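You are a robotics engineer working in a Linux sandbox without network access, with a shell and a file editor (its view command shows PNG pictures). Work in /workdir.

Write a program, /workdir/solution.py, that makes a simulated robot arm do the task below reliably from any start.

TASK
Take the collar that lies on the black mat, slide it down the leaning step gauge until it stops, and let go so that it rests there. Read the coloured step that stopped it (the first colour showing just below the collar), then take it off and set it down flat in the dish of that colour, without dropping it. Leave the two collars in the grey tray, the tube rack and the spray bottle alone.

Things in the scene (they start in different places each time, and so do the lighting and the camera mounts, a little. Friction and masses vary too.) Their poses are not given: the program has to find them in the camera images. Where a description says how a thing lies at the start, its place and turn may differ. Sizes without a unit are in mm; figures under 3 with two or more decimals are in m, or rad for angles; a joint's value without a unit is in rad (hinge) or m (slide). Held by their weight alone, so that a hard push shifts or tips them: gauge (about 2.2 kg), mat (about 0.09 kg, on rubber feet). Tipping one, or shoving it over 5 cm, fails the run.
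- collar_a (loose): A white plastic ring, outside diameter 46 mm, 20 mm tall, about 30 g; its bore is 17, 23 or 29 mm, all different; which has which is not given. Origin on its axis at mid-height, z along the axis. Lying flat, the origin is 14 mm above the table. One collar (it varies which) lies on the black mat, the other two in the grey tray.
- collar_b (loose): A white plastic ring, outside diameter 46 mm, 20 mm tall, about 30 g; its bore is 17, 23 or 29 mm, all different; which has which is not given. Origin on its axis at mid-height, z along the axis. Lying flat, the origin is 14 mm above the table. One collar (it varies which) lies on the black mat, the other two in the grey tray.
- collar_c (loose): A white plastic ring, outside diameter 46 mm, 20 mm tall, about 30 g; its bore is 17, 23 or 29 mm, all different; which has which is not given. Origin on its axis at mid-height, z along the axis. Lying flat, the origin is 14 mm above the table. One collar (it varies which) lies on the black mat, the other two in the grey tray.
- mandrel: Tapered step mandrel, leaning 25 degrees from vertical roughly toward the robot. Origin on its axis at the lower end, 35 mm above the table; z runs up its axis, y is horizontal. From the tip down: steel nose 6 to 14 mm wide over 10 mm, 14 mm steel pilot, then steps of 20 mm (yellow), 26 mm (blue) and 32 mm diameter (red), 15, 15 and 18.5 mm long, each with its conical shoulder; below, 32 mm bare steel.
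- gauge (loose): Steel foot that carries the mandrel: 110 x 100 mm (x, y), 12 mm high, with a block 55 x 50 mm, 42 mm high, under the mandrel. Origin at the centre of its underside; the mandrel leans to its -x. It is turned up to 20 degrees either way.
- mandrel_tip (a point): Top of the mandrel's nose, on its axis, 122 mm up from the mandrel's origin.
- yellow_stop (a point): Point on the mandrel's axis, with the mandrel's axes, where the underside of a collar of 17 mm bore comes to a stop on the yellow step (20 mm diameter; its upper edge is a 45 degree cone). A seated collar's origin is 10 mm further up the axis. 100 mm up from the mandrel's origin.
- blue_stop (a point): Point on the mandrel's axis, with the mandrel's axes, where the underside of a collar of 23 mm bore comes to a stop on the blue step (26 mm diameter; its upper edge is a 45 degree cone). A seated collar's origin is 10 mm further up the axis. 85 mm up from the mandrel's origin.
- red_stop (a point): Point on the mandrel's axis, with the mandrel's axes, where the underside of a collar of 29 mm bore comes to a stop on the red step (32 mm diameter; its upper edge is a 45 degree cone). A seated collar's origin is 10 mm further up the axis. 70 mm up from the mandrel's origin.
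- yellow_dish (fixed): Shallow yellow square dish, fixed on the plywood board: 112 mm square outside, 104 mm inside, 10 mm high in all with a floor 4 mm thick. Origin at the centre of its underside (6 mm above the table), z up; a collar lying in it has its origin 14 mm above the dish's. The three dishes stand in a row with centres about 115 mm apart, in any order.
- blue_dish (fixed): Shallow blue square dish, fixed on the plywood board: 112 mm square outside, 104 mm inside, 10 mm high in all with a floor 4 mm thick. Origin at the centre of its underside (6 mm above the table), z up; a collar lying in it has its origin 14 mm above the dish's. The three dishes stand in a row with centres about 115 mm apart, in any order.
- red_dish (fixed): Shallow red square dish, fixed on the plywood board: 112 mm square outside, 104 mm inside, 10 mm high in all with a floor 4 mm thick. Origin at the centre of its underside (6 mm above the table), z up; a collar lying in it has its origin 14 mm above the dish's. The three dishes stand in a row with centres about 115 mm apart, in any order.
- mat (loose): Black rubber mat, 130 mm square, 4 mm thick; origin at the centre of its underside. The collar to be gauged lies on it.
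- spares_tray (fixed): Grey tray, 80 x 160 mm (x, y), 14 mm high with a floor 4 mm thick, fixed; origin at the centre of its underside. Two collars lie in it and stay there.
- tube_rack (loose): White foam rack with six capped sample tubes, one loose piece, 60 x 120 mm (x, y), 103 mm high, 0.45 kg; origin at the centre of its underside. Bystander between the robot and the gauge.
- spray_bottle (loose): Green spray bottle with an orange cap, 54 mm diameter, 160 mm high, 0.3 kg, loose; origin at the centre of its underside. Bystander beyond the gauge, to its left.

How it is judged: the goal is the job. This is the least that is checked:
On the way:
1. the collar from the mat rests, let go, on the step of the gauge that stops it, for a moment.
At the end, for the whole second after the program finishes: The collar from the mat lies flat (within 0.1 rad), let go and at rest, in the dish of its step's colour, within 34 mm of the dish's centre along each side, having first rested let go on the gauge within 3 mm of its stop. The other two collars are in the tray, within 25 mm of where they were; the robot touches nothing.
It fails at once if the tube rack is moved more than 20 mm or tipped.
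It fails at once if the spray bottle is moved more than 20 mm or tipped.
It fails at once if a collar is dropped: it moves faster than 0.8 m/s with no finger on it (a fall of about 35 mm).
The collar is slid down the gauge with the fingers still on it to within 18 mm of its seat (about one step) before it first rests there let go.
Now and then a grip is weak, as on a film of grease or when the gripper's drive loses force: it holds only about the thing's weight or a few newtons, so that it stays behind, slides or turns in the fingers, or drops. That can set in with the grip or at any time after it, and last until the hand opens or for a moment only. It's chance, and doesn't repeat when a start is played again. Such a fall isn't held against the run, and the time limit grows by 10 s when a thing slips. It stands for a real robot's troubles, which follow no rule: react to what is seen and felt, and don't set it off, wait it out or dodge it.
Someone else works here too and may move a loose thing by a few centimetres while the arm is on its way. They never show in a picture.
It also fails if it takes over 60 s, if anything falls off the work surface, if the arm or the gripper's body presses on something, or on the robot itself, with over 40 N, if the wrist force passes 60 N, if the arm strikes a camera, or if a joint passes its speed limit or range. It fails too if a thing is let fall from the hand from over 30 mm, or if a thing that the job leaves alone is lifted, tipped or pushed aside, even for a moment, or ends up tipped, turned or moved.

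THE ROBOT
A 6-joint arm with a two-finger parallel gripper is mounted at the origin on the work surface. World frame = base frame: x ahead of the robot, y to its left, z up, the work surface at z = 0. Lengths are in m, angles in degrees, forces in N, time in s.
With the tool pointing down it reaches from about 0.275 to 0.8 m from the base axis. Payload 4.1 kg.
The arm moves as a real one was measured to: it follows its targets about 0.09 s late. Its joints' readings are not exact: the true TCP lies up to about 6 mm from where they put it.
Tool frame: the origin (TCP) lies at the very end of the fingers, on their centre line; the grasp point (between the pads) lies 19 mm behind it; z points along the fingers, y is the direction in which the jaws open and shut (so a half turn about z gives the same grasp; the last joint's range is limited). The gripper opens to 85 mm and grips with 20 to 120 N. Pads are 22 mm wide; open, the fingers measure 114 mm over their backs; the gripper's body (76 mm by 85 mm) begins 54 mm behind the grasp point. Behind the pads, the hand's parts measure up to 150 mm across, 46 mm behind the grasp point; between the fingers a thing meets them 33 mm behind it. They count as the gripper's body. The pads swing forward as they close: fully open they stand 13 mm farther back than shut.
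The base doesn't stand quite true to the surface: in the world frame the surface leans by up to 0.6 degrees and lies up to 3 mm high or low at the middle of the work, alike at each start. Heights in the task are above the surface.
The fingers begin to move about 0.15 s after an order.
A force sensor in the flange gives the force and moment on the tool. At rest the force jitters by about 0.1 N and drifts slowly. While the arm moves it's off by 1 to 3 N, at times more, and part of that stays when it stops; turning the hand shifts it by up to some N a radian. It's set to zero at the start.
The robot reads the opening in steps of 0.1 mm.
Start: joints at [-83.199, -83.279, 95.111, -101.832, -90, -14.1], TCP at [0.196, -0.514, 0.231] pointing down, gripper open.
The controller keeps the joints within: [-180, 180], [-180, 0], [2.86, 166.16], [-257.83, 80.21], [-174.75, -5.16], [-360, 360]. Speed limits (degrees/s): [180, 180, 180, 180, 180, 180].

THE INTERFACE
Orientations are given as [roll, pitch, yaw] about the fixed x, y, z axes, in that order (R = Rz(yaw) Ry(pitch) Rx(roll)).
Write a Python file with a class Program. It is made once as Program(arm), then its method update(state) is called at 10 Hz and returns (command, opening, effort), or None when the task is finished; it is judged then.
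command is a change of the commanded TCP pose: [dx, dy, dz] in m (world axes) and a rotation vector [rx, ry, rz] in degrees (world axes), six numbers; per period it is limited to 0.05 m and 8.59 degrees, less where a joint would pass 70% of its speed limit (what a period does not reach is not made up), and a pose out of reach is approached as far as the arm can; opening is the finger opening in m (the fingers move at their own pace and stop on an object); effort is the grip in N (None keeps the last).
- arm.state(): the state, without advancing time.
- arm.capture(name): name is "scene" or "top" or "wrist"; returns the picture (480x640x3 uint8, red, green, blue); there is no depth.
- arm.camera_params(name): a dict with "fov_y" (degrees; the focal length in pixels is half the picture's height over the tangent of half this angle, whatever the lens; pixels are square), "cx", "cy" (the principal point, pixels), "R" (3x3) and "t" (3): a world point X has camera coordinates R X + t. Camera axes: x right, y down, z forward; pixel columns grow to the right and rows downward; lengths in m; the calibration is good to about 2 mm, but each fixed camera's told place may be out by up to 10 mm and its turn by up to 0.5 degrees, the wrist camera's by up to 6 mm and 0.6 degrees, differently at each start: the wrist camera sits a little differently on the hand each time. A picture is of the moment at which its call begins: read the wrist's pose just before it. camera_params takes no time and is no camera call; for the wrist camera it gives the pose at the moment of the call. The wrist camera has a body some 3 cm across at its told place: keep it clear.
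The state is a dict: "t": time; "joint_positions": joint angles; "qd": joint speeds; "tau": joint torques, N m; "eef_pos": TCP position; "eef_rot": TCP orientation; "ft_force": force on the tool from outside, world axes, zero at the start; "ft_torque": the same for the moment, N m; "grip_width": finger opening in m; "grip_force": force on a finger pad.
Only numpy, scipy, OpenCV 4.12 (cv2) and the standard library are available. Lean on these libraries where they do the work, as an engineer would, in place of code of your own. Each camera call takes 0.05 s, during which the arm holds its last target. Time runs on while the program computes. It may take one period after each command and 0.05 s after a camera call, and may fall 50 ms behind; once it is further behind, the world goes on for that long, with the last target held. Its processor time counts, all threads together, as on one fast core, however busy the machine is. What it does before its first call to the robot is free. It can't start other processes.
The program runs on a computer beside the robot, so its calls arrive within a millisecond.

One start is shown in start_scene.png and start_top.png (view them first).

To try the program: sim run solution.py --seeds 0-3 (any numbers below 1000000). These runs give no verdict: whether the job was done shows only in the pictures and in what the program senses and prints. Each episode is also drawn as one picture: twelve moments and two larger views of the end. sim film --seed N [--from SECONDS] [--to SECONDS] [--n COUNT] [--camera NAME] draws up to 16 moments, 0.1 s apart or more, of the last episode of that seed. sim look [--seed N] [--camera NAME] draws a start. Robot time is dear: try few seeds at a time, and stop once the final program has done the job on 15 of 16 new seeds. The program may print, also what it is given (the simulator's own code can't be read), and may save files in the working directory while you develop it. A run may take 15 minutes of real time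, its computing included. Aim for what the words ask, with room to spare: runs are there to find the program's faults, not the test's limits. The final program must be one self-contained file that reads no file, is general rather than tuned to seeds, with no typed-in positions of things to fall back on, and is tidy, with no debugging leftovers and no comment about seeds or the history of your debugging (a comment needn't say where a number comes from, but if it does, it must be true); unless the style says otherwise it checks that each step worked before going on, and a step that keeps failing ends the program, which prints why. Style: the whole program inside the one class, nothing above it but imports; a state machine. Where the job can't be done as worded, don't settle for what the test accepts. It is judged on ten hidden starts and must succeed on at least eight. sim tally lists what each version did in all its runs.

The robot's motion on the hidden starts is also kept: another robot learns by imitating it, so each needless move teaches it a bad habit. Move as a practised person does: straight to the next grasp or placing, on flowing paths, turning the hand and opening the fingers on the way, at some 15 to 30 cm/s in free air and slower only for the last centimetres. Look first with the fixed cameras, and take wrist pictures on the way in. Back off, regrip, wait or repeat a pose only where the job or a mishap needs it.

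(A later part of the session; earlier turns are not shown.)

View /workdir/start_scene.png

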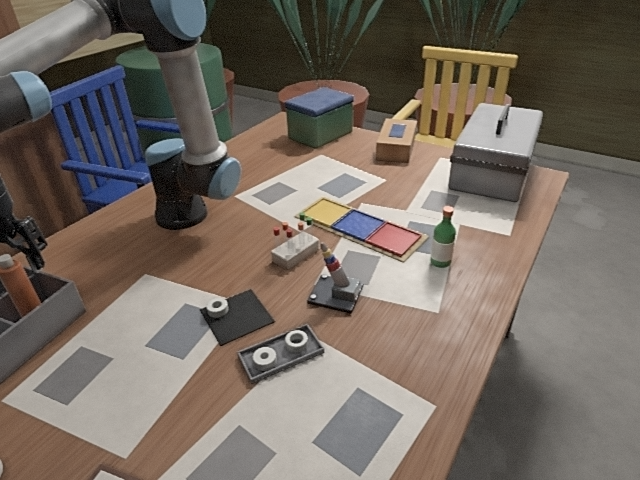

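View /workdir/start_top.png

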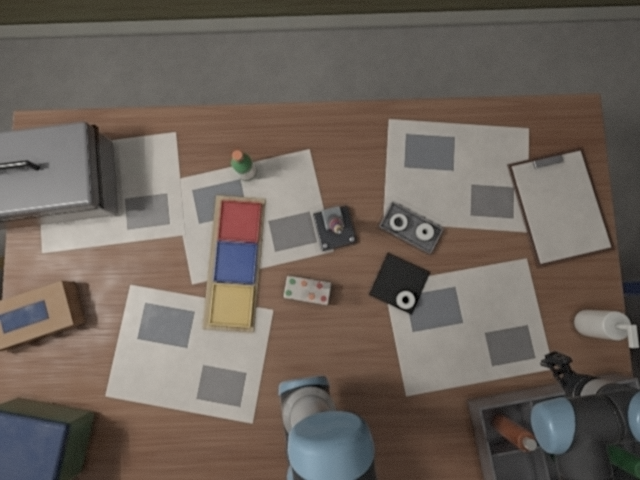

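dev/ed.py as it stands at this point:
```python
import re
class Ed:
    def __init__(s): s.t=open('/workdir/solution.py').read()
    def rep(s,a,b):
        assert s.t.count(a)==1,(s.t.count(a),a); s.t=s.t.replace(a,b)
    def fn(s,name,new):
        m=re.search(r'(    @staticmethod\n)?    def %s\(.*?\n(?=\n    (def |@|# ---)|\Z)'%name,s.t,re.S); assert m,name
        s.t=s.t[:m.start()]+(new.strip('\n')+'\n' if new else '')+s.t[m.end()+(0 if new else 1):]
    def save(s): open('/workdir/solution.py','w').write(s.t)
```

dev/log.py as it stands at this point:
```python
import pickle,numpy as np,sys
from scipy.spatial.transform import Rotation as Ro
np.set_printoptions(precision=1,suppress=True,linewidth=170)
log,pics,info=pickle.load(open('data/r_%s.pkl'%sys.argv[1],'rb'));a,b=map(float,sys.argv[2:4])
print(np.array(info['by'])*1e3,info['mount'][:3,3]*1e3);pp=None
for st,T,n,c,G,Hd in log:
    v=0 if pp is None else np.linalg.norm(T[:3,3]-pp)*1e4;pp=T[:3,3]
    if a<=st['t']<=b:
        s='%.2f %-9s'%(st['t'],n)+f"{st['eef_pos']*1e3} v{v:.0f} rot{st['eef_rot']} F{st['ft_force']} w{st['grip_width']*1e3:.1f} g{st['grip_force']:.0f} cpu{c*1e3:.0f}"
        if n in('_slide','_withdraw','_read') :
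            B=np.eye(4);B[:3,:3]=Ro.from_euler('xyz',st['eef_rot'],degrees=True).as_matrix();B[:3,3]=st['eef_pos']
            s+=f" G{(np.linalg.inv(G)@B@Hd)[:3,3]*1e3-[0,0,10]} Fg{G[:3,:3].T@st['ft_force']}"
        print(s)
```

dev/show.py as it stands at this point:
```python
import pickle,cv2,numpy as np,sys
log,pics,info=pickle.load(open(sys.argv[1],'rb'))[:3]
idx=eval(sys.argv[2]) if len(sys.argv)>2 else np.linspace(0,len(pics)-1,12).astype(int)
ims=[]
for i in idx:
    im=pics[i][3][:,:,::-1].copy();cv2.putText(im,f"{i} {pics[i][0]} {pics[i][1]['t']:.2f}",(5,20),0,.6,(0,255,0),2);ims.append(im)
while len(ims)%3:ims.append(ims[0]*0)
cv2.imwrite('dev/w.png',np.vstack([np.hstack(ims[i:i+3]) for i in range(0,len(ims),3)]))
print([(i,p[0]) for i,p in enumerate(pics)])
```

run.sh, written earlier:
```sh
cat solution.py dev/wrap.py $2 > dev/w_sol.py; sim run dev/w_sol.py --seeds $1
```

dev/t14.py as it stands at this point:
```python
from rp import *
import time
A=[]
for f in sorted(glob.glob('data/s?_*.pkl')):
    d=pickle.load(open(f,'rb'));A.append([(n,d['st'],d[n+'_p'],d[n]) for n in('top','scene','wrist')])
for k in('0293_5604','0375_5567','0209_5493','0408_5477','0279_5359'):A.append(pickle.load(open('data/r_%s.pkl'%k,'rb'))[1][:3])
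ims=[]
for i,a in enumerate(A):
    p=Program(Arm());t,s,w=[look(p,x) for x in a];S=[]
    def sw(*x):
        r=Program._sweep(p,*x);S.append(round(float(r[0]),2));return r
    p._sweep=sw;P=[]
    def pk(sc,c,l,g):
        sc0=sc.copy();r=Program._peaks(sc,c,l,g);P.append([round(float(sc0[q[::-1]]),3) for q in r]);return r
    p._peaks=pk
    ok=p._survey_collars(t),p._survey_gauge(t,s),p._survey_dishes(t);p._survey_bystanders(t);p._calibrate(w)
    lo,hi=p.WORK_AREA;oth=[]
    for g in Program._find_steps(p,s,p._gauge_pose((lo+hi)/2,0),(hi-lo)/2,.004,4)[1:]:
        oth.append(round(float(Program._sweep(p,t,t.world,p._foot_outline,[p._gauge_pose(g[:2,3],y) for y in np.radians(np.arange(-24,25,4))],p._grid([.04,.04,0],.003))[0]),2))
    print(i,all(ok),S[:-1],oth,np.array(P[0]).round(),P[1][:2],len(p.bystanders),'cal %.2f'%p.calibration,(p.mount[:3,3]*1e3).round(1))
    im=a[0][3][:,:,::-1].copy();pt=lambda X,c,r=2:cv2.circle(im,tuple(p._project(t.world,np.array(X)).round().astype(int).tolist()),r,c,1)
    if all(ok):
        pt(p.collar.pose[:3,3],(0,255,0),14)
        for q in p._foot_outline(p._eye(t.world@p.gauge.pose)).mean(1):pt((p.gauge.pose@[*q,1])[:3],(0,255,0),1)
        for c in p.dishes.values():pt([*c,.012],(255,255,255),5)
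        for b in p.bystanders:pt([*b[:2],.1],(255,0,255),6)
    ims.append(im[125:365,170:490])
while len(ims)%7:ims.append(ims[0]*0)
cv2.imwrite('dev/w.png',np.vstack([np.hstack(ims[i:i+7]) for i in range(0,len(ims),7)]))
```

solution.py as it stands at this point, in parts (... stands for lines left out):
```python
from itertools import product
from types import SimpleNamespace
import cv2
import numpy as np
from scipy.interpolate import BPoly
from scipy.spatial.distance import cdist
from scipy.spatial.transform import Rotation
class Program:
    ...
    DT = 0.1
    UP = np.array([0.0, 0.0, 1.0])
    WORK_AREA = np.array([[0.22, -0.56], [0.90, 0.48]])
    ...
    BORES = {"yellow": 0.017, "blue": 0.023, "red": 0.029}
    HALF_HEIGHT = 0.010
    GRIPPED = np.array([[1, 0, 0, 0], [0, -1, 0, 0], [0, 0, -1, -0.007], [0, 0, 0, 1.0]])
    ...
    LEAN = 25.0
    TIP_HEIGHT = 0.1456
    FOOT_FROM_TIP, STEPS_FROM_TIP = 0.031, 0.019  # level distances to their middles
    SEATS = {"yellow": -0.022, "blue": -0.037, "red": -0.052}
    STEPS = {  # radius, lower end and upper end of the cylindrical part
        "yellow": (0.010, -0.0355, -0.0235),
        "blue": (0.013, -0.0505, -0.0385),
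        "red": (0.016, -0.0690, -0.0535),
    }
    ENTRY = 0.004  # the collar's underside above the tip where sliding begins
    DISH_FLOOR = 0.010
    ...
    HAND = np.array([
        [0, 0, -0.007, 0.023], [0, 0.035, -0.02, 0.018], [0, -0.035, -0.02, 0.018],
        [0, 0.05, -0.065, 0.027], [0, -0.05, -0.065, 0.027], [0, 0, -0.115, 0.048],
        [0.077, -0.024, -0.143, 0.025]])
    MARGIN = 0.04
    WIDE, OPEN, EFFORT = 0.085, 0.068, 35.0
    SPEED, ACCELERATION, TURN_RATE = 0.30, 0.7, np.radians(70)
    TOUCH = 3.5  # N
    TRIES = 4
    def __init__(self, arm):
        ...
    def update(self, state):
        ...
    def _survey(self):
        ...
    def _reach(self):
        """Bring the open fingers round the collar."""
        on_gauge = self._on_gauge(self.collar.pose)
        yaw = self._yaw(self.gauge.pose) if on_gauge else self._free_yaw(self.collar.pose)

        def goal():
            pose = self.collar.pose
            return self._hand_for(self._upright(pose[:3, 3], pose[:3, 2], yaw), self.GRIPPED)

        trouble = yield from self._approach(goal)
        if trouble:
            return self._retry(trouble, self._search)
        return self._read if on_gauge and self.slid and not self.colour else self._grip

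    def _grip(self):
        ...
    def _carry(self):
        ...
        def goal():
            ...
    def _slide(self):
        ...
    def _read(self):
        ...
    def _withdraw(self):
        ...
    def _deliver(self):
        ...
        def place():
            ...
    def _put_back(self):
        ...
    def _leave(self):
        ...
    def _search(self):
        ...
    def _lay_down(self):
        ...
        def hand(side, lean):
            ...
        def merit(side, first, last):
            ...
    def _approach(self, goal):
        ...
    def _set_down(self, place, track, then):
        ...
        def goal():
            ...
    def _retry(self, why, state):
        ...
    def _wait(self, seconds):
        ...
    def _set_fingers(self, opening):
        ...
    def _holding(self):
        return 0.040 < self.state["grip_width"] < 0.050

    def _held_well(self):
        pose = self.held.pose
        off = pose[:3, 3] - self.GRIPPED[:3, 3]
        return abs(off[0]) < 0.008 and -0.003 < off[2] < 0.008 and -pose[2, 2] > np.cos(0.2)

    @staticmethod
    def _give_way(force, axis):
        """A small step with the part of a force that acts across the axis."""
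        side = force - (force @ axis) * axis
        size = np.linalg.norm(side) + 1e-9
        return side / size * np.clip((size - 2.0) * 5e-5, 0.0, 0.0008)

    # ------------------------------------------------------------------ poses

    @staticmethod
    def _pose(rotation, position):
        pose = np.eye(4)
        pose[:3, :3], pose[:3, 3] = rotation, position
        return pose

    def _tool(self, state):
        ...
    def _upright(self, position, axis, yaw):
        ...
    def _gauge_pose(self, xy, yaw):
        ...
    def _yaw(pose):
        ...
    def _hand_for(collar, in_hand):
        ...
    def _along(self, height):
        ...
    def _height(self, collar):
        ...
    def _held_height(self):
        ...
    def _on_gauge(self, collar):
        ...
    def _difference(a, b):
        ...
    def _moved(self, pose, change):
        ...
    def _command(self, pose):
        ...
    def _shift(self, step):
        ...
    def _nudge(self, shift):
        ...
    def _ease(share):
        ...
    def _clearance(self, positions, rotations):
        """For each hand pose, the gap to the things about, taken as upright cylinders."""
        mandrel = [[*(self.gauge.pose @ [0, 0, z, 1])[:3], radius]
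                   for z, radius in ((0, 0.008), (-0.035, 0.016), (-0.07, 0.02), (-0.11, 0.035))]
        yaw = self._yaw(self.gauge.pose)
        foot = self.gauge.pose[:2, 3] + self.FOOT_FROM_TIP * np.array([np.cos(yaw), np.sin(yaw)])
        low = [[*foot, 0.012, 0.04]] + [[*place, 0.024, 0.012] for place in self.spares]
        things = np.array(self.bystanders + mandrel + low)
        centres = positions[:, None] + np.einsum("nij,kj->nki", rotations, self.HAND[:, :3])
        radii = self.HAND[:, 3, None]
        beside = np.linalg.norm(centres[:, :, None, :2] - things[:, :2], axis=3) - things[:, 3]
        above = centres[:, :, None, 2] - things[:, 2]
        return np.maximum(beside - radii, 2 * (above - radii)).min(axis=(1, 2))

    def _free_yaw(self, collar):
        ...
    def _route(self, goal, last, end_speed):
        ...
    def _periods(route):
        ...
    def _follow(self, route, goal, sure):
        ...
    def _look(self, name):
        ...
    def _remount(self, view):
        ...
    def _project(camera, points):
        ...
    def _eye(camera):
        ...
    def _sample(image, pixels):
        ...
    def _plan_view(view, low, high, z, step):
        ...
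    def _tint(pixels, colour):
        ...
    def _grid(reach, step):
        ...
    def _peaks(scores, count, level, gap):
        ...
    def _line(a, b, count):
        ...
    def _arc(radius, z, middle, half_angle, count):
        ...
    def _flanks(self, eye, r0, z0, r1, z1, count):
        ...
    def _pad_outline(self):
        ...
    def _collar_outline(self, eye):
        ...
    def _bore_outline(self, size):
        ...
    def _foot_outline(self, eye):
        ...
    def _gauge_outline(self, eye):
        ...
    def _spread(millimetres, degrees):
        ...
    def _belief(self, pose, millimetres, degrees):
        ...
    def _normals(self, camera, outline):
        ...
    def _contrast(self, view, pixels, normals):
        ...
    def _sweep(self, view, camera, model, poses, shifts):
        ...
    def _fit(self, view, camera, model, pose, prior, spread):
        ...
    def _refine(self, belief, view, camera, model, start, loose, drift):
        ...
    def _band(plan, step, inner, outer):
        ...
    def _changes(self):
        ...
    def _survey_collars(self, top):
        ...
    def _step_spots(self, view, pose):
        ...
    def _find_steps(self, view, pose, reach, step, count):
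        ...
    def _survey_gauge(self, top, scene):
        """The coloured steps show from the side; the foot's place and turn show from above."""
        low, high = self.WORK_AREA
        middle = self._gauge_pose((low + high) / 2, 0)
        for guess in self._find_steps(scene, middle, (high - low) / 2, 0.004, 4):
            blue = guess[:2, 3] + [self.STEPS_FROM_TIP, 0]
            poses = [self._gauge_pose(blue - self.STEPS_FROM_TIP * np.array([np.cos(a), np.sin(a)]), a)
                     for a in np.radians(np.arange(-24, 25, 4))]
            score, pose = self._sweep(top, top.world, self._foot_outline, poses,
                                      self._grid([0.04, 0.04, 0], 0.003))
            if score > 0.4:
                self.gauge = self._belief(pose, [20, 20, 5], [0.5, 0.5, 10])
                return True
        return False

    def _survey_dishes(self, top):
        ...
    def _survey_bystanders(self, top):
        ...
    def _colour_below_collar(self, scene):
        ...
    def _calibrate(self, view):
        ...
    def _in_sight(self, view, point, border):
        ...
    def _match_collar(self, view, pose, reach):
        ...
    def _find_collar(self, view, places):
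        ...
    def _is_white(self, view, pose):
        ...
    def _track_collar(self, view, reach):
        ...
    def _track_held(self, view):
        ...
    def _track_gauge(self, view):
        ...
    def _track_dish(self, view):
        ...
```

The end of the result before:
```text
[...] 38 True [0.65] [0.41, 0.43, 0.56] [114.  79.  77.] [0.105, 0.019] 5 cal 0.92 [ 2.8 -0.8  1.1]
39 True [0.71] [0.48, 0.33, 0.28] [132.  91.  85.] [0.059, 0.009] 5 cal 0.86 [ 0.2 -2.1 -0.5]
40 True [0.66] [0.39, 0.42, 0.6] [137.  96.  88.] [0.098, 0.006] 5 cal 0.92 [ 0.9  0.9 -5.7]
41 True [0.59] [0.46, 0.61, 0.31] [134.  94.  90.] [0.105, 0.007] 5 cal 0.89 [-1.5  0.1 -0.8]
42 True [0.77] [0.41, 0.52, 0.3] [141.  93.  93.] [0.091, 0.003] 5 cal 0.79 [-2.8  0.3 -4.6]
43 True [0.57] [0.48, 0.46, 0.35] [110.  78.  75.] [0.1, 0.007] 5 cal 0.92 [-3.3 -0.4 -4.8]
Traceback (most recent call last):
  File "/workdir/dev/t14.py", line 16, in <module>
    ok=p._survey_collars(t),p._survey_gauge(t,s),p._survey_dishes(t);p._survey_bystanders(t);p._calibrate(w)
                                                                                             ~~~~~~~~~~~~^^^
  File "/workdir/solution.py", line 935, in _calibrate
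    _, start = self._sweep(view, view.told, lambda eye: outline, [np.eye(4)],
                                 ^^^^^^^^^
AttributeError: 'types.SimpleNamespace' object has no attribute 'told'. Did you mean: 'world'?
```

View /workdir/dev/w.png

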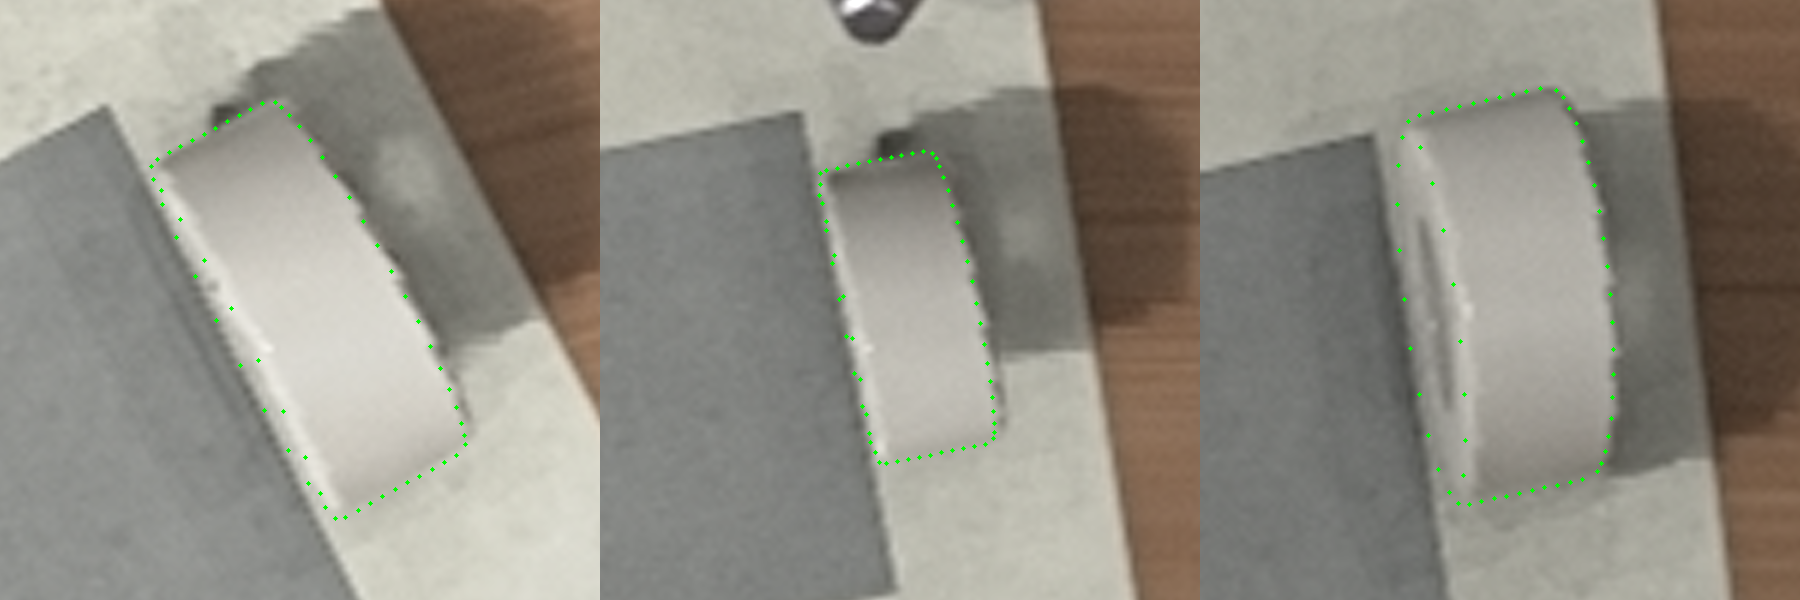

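```bash
cd /workdir; python3 - <<'E'
import sys;sys.path.insert(0,'dev')
from ed import Ed
e=Ed()
e.rep('''            if score > 0.4:
''','''            foot = self._plan_view(top, self._foot(pose) - 0.04, self._foot(pose) + 0.04, 0.012, 0.004)
            if score > 0.45 and np.median(np.ptp(foot, axis=2)) < 20:
''')
e.rep('''        yaw = self._yaw(self.gauge.pose)
        foot = self.gauge.pose[:2, 3] + self.FOOT_FROM_TIP * np.array([np.cos(yaw), np.sin(yaw)])
        low = [[*foot, 0.012, 0.04]] + [[*place, 0.024, 0.012] for place in self.spares]
        things = np.array(self.bystanders + mandrel + low)
''','''        foot = [*self._foot(self.gauge.pose), 0.012, 0.04]
        spares = [[*place, 0.024, 0.012] for place in self.spares]
        things = np.array([*self.bystanders, *mandrel, foot, *spares])
''')
e.rep('''    @staticmethod
    def _hand_for''','''    def _foot(self, gauge):
        yaw = self._yaw(gauge)
        return gauge[:2, 3] + self.FOOT_FROM_TIP * np.array([np.cos(yaw), np.sin(yaw)])

    @staticmethod
    def _hand_for''')
e.save()
E
sed -i "s/p._survey_bystanders(t);p._calibrate(w)/p._survey_bystanders(t)/" dev/t14.py; python3 dev/t14.py | tail -6;python3 dev/t14.py | grep -c True; sh dev/run.sh 23 dev/h_drop.py;  sh dev/run.sh 28-29 dev/h_drop.py
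```

View /workdir/dev/w.png

```text
43 True [] [0.48, 0.46, 0.35] [110.  78.  75.] [0.1, 0.007] 5 cal 0.00 [0. 0. 0.]
44 True [] [0.46, 0.55] [130.  87.  80.] [0.019, 0.001] 5 cal 0.00 [0. 0. 0.]
45 True [] [0.37, 0.38, 0.31] [126.  81.  79.] [0.091, 0.009] 5 cal 0.00 [0. 0. 0.]
46 True [] [0.27, 0.37, 0.36] [124.  93.  87.] [0.107, 0.003] 5 cal 0.00 [0. 0. 0.]
47 True [] [0.33, 0.43, 0.41] [125.  83.  81.] [0.094, 0.002] 5 cal 0.00 [0. 0. 0.]
48 True [] [0.38, 0.37, 0.3] [111.  76.  76.] [0.089, 0.003] 5 cal 0.00 [0. 0. 0.]
49
seed 23: ran (24.75 s, 2.9 s of it while the program computed)
  peaks (forces smoothed over 0.04 s; joint_speed as a share of its limit): {'wrist_N': 6.68, 'joint_speed': 0.52}; upsets: ['gauge was moved 27 mm at 4.3 s']
  printed:
    let go ['_carry', 16, 16] 4.65 [594.1 -91.1 186.8]
    let go ['_carry', 16, 17] 4.75 [612.  -67.7 186.8]
    5.2 s: the collar left the fingers
    giving up: the collar cannot be found
    key 0226_5659 max cpu 0.528 0.00_reach 2.30_grip 2.80_carry 5.15_search 22.91end
seed 23 drawn, picture: /workdir/pics/film_71_23.png
1 run
seed 28: ran (18.47 s, 0.23 s of it while the program computed)
  peaks (forces smoothed over 0.04 s; joint_speed as a share of its limit): {'wrist_N': 50.29, 'joint_speed': 0.31}
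  printed:
    3.6 s: the grip is too weak
    colour below the collar: yellow; by height: yellow; by bore: yellow
    let go ['_deliver', 5, 5] 11.1167 [543.8 130.1 161.7]
    let go ['_deliver', 5, 6] 11.2667 [553.  157.  150.8]
    11.6 s: the collar left the fingers
    done: the collar lies in the yellow dish
    key 0293_5604 max cpu 0.238 0.00_reach 2.90_grip 3.60_search 3.90_reach 4.32_grip 4.82_carry 7.27_slide 8.37_read 9.57_grip 10.07_withdraw 10.57_deliver 11.62_search 12.22_reach 14.03_grip 14.43_deliver 16.52_leave 17.12end
seed 29: stopped at 14.80 s: the force at the wrist passed 60 N (14.8 s, 0.38 s of it while the program computed)
  peaks (forces smoothed over 0.04 s; joint_speed as a share of its limit): {'wrist_N': 61.46, 'joint_speed': 0.26}
  printed:
    colour below the collar: blue; by height: blue; by bore: blue
    let go ['_deliver', 6, 6] 9.65 [505.6  47.7 179.4]
    let go ['_deliver', 6, 7] 9.75 [487.8  68.6 175.7]
    10.2 s: the collar left the fingers
    13.2 s: the fingers met something on the way in
seed 28 drawn, picture: /workdir/pics/film_73_28.png
seed 29 drawn, picture: /workdir/pics/film_73_29.png
2 run
```

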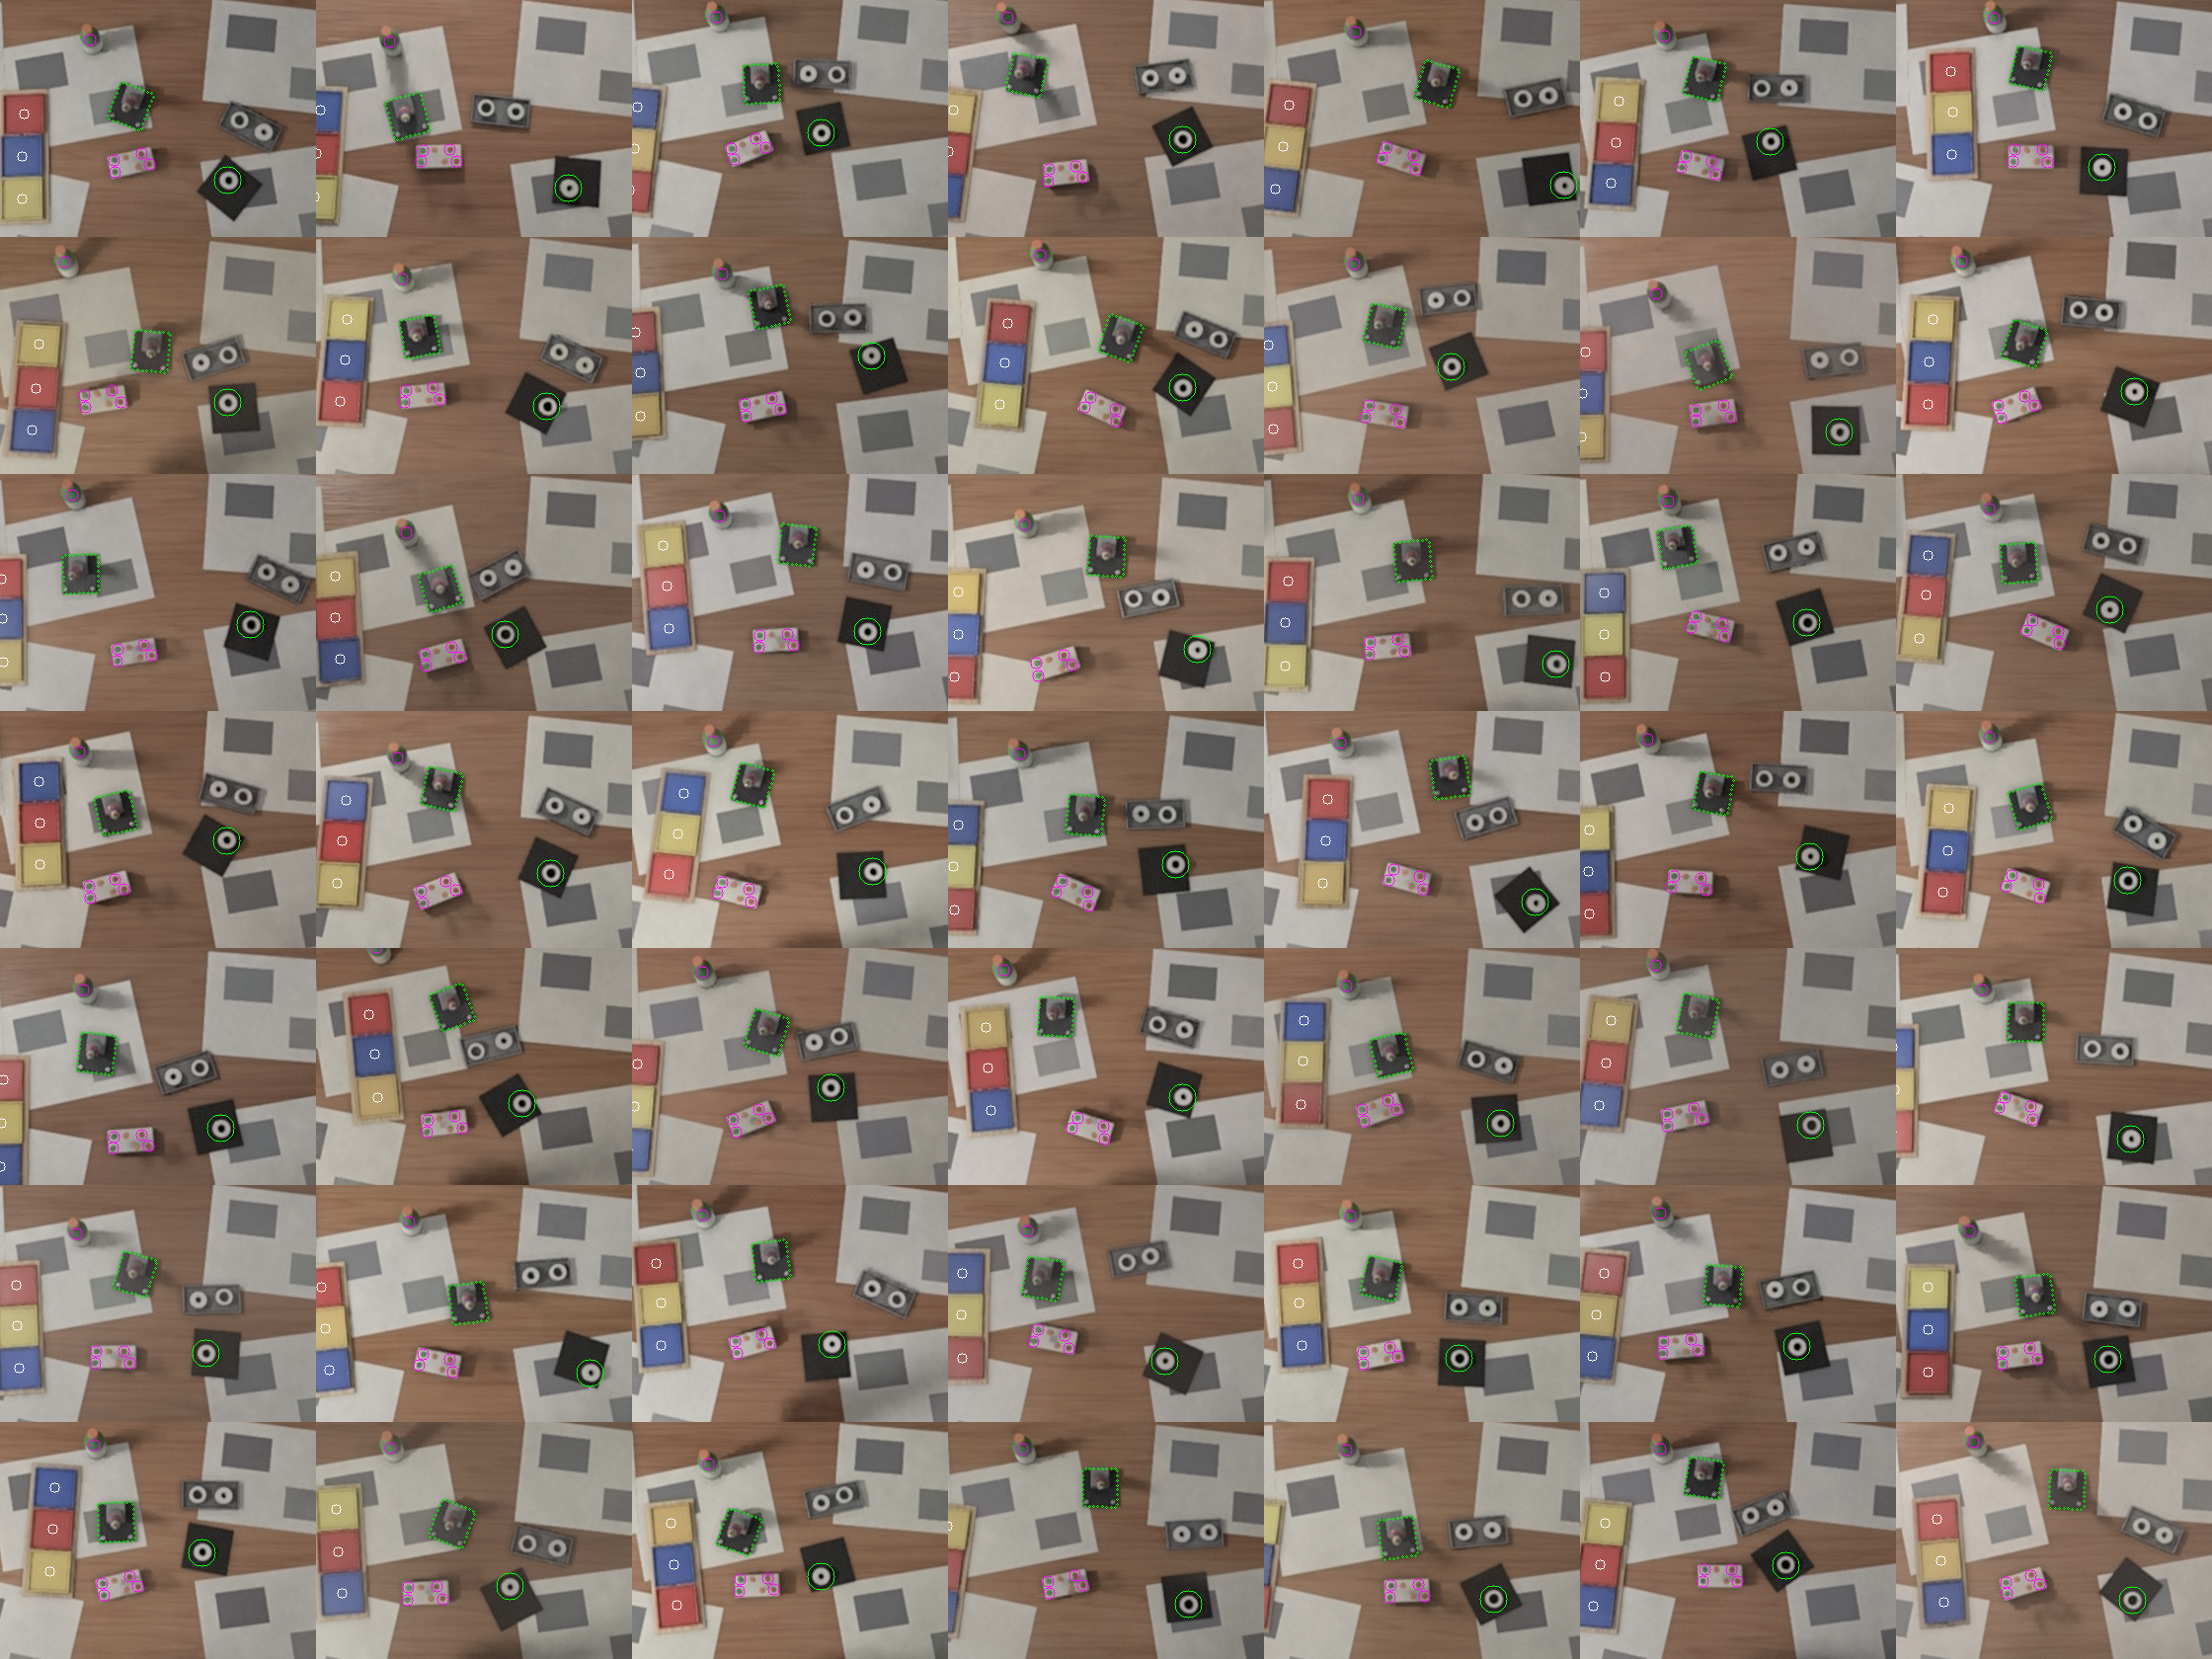

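```bash
cd /workdir; awk '$1>11.5' data/r_0293_5604.txt | cut -c1-150; python3 dev/log.py 0293_5604 13.2 16.6; grep -e changes -e find data/r_0226_5659.txt | cut -c1-170; sim film --seed 29 --from 10 --to 14.8 --n 12 --camera wrist; sim film --seed 28 --from 11.8 --to 16.6 --n 12 --camera wrist
```

```text
11.62 STATE _search
12.22    changes [[ 436. -156.] [ 592.  280.] [ 672.   12.] [ 220. -284.]]
12.22    find True [582.  284.4  17.4] [-0.  0.  1.] [0.87, 0.29, 0.25, 0.12]
12.22 STATE _reach
12.72    collar True [0.91, 0.91, 0.91] [582.2 284.4  17.5] ax [-0.5  1.2] sd [0.5 0.2 1.1] 
13.07    collar True [0.91, 0.91, 0.93] [582.3 284.1  17.5] ax [-0.5  1.2] sd [0.3 0.2 0.7] 
13.32    collar True [0.91, 0.91, 0.89] [582.4 284.1  18. ] ax [-0.5  0.8] sd [0.3 0.2 0.6] 
13.57    collar True [0.87, 0.87, 0.87] [582.4 284.1  18.2] ax [-0.5  0.6] sd [0.3 0.2 0.5] 
14.03 STATE _grip
14.43 STATE _deliver
16.52 STATE _leave
17.12    collar True [0.91, 0.91, 0.91] [592.  254.2  17.2] ax [-0.1  0.9] sd [0.4 0.2 1. ] 
17.12 STATE end
[[736. 146. 160.  35.]
 [428.  58. 103.  25.]
 [398.  60. 103.  25.]
 [430. -12. 103.  25.]
 [402. -28. 103.  25.]] [ 2.7 -2.3 -1.3]
13.22 _reach   [582.1 283.2  44.8] v46 rot[178.8  -0.4   1.1] F[0.1 0.3 1. ] w68.0 g0 cpu0
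13.32 _reach   [582.1 284.3  36.6] v38 rot[178.8  -0.5   1.1] F[-0.   1.1 -0.2] w68.0 g0 cpu39
13.47 _reach   [582.3 284.4  31.4] v39 rot[178.9  -0.5   1.1] F[0.2 0.9 1.3] w68.0 g0 cpu0
13.57 _reach   [582.3 284.3  27.9] v38 rot[179.   -0.5   1.1] F[-0.1  1.3  1.1] w68.0 g0 cpu36
13.72 _reach   [582.4 284.2  23.7] v39 rot[179.1  -0.5   1.1] F[-0.   1.   0.9] w68.0 g0 cpu0
13.82 _reach   [582.4 284.2  20.2] v40 rot[179.2  -0.5   1.1] F[0.7 0.4 1.3] w68.0 g0 cpu0
13.93 _reach   [582.4 284.1  16.2] v18 rot[179.3  -0.5   1. ] F[0.  0.4 0.4] w68.0 g0 cpu0
14.03 _grip    [582.4 284.   12.8] v0 rot[179.3  -0.5   1. ] F[-0.   1.4  0.5] w68.0 g0 cpu0
14.12 _grip    [582.4 284.   11.3] v0 rot[179.4  -0.5   1. ] F[0.1 1.6 0.5] w68.0 g0 cpu0
14.22 _grip    [582.4 284.   11.2] v0 rot[179.4  -0.5   1.1] F[0.5 1.4 0.1] w62.2 g0 cpu0
14.32 _grip    [582.7 286.9  12.4] v0 rot[179.7  -0.6   1.2] F[-5.9 22.4 24.5] w48.0 g37 cpu0
14.43 _deliver [582.6 287.   12.7] v50 rot[179.7  -0.7   1.2] F[-3.4 22.1 14.6] w47.9 g34 cpu2
14.53 _deliver [582.4 286.9  13.6] v116 rot[179.7  -0.6   1.2] F[  7.6  28.3 -11.1] w47.5 g36 cpu0
14.62 _deliver [581.8 284.5  17.6] v133 rot[179.5  -0.3   0.9] F[1.1 3.5 1.4] w44.1 g39 cpu0
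14.72 _deliver [583.9 278.3  28.5] v120 rot[179.6  -0.3  -0. ] F[-1.3  1.5  0.1] w44.1 g39 cpu0
14.82 _deliver [586.8 269.1  36.6] v62 rot[179.9  -0.1  -1.1] F[-0.5  1.1  0.3] w44.1 g39 cpu0
14.93 _deliver [589.5 259.7  38.8] v43 rot[180.   -0.1  -1.6] F[0.  0.4 0.2] w44.1 g39 cpu0
15.03 _deliver [590.6 255.2  36.1] v40 rot[180.   -0.   -1.7] F[-0.   0.2 -0.1] w44.1 g39 cpu0
15.12 _deliver [590.7 254.5  31.9] v40 rot[180.   -0.   -1.7] F[0.7 0.8 0.9] w44.1 g39 cpu0
15.22 _deliver [590.7 254.5  27.9] v40 rot[-180.     0.    -1.7] F[0.2 1.  0.1] w44.1 g39 cpu0
15.32 _deliver [590.7 254.5  23.9] v1 rot[180.    0.   -1.7] F[-0.3  1.5  0.2] w44.1 g39 cpu0
15.43 _deliver [590.5 254.4  20.8] v10 rot[180.    0.   -1.7] F[0.5 1.4 0.3] w44.1 g39 cpu0
15.53 _deliver [590.6 254.5  20.2] v10 rot[180.    0.   -1.7] F[0.3 1.5 0.7] w44.1 g39 cpu0
15.62 _deliver [590.7 254.5  19.3] v10 rot[180.    0.   -1.7] F[0.4 0.8 1.4] w44.1 g39 cpu0
15.72 _deliver [590.6 254.5  18.3] v10 rot[180.    0.   -1.7] F[-0.2  0.5  0.3] w44.1 g39 cpu0
15.82 _deliver [590.7 254.5  17.3] v10 rot[180.    0.   -1.7] F[ 0.4  0.8 -0.1] w44.1 g39 cpu0
15.93 _deliver [590.6 254.5  16.3] v10 rot[180.    0.   -1.7] F[ 0.3  0.8 -0.5] w44.1 g39 cpu0
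16.02 _deliver [590.7 254.5  15.3] v10 rot[180.    0.   -1.7] F[-0.6  0.4  3.5] w44.1 g39 cpu1
16.12 _deliver [591.1 254.6  15. ] v15 rot[-180.    -0.1   -1.7] F[-3.2 -1.  13.4] w44.1 g40 cpu0
16.23 _deliver [591.4 254.6  15.1] v0 rot[-180.    -0.1   -1.7] F[-1.9  0.2  9.4] w44.1 g39 cpu0
16.32 _deliver [591.2 254.6  15.2] v0 rot[-180.    -0.1   -1.7] F[-0.   0.8  0.7] w50.0 g0 cpu0
16.43 _deliver [591.1 254.6  15. ] v0 rot[-180.    -0.1   -1.7] F[0.3 1.  0.6] w64.5 g0 cpu0
16.52 _leave   [591.1 254.6  15. ] v52 rot[-180.    -0.1   -1.7] F[0.4 0.8 0.6] w68.0 g0 cpu0
5.75    changes [[ 400. -364.] [ 636.  112.] [ 692. -276.] [ 528.  200.]]
5.75    find False [ 406.7 -358.    13.1] [0. 0. 1.] [0.41, 0.22, 0.24, 0.12]
7.97    changes [[ 400. -368.] [ 660. -348.] [ 636.  112.] [ 664. -404.]]
7.97    find False [ 406.7 -358.    13.1] [0. 0. 1.] [0.46, 0.46, 0.34, 0.37, 0.17, 0.16, 0.18, 0.11, 0.33, 0.37, 0.52, 0.52, 0.52, 0.52, 0.37, 0.52]
10.38    changes [[ 408. -364.] [ 636.  112.] [ 748.    8.] [ 624.  -44.]]
10.38    find False [ 406.7 -358.    13.1] [0. 0. 1.] [0.28, 0.32, 0.21, 0.16, 0.16, 0.09, 0.13, 0.12]
13.16    changes [[ 404. -364.] [ 440.  476.] [ 636.  112.] [ 712. -244.]]
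13.16    find False [ 406.7 -358.    13.1] [0. 0. 1.] [0.47, 0.26, 0.24, 0.17, 0.12, 0.2, 0.2, 0.17, 0.32, 0.5, 0.18, 0.2, 0.28, 0.18, 0.2, 0.25]
15.84    changes [[ 404. -368.] [ 472.  256.] [ 644.  108.] [ 748.    8.]]
15.84    find False [ 406.7 -358.    13.1] [0. 0. 1.] [0.28, 0.28, 0.18, 0.53, 0.65, 0.52, 0.42, 0.32, 0.2, 0.24]
17.72    changes [[636. 112.] [504. -20.] [748.   8.] [504. 264.]]
17.72    find False [ 406.7 -358.    13.1] [0. 0. 1.] [0.32, 0.13, 0.14, 0.11, 0.14, 0.14, 0.13, 0.11, 0.4, 0.45, 0.37, 0.3, 0.37, 0.27, 0.43, 0.24]
19.93    changes [[ 404. -364.] [ 220.  416.] [ 636.  112.] [ 528. -304.]]
19.93    find False [ 406.7 -358.    13.1] [0. 0. 1.] [0.53, 0.3, 0.28, 0.17, 0.22, 0.18, 0.14, 0.12, 0.52, 0.52, 0.4, 0.28, 0.22, 0.1, 0.22, 0.21]
22.91    changes [[ 404. -364.] [ 220.  476.] [ 220.  164.] [ 636.  112.]]
22.91    find False [ 406.7 -358.    13.1] [0. 0. 1.] [0.17, 0.17, 0.12, 0.09, 0.0, 0.43, 0.45, 0.4, 0.18, 0.18, 0.18, 0.18, 0.2]
picture: /workdir/pics/part_1_29.png
picture: /workdir/pics/part_2_28.png
```

View /workdir/pics/part_1_29.png

```bash
cd /workdir; python3 - <<'E'
import pickle,os
pics=pickle.load(open('data/r_0226_5659.pkl','rb'))[1]
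i=[k for k,p in enumerate(pics) if p[0]=='wrist:_search'];i+=[i[0]+1];print(i)
os.system('python3 dev/show.py data/r_0226_5659.pkl "%s">/dev/null'%(i[:12]))
E
```

View /workdir/dev/w.png

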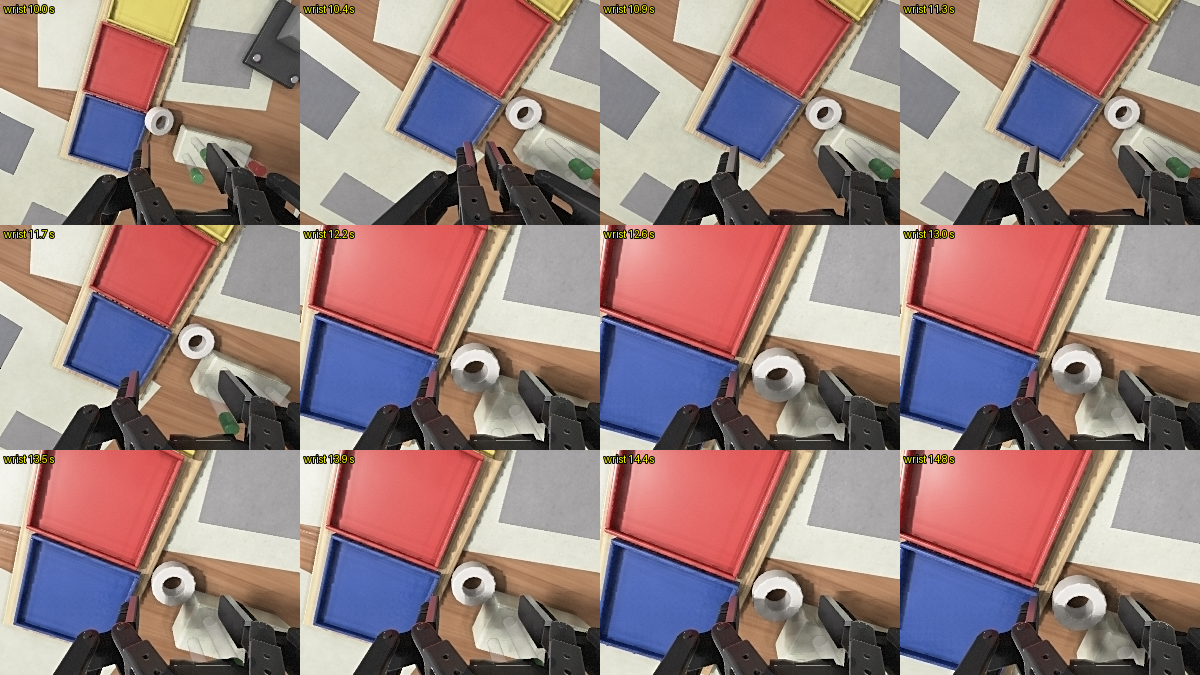

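```text
[15, 18, 21, 24, 27, 30, 33, 36, 16]
```

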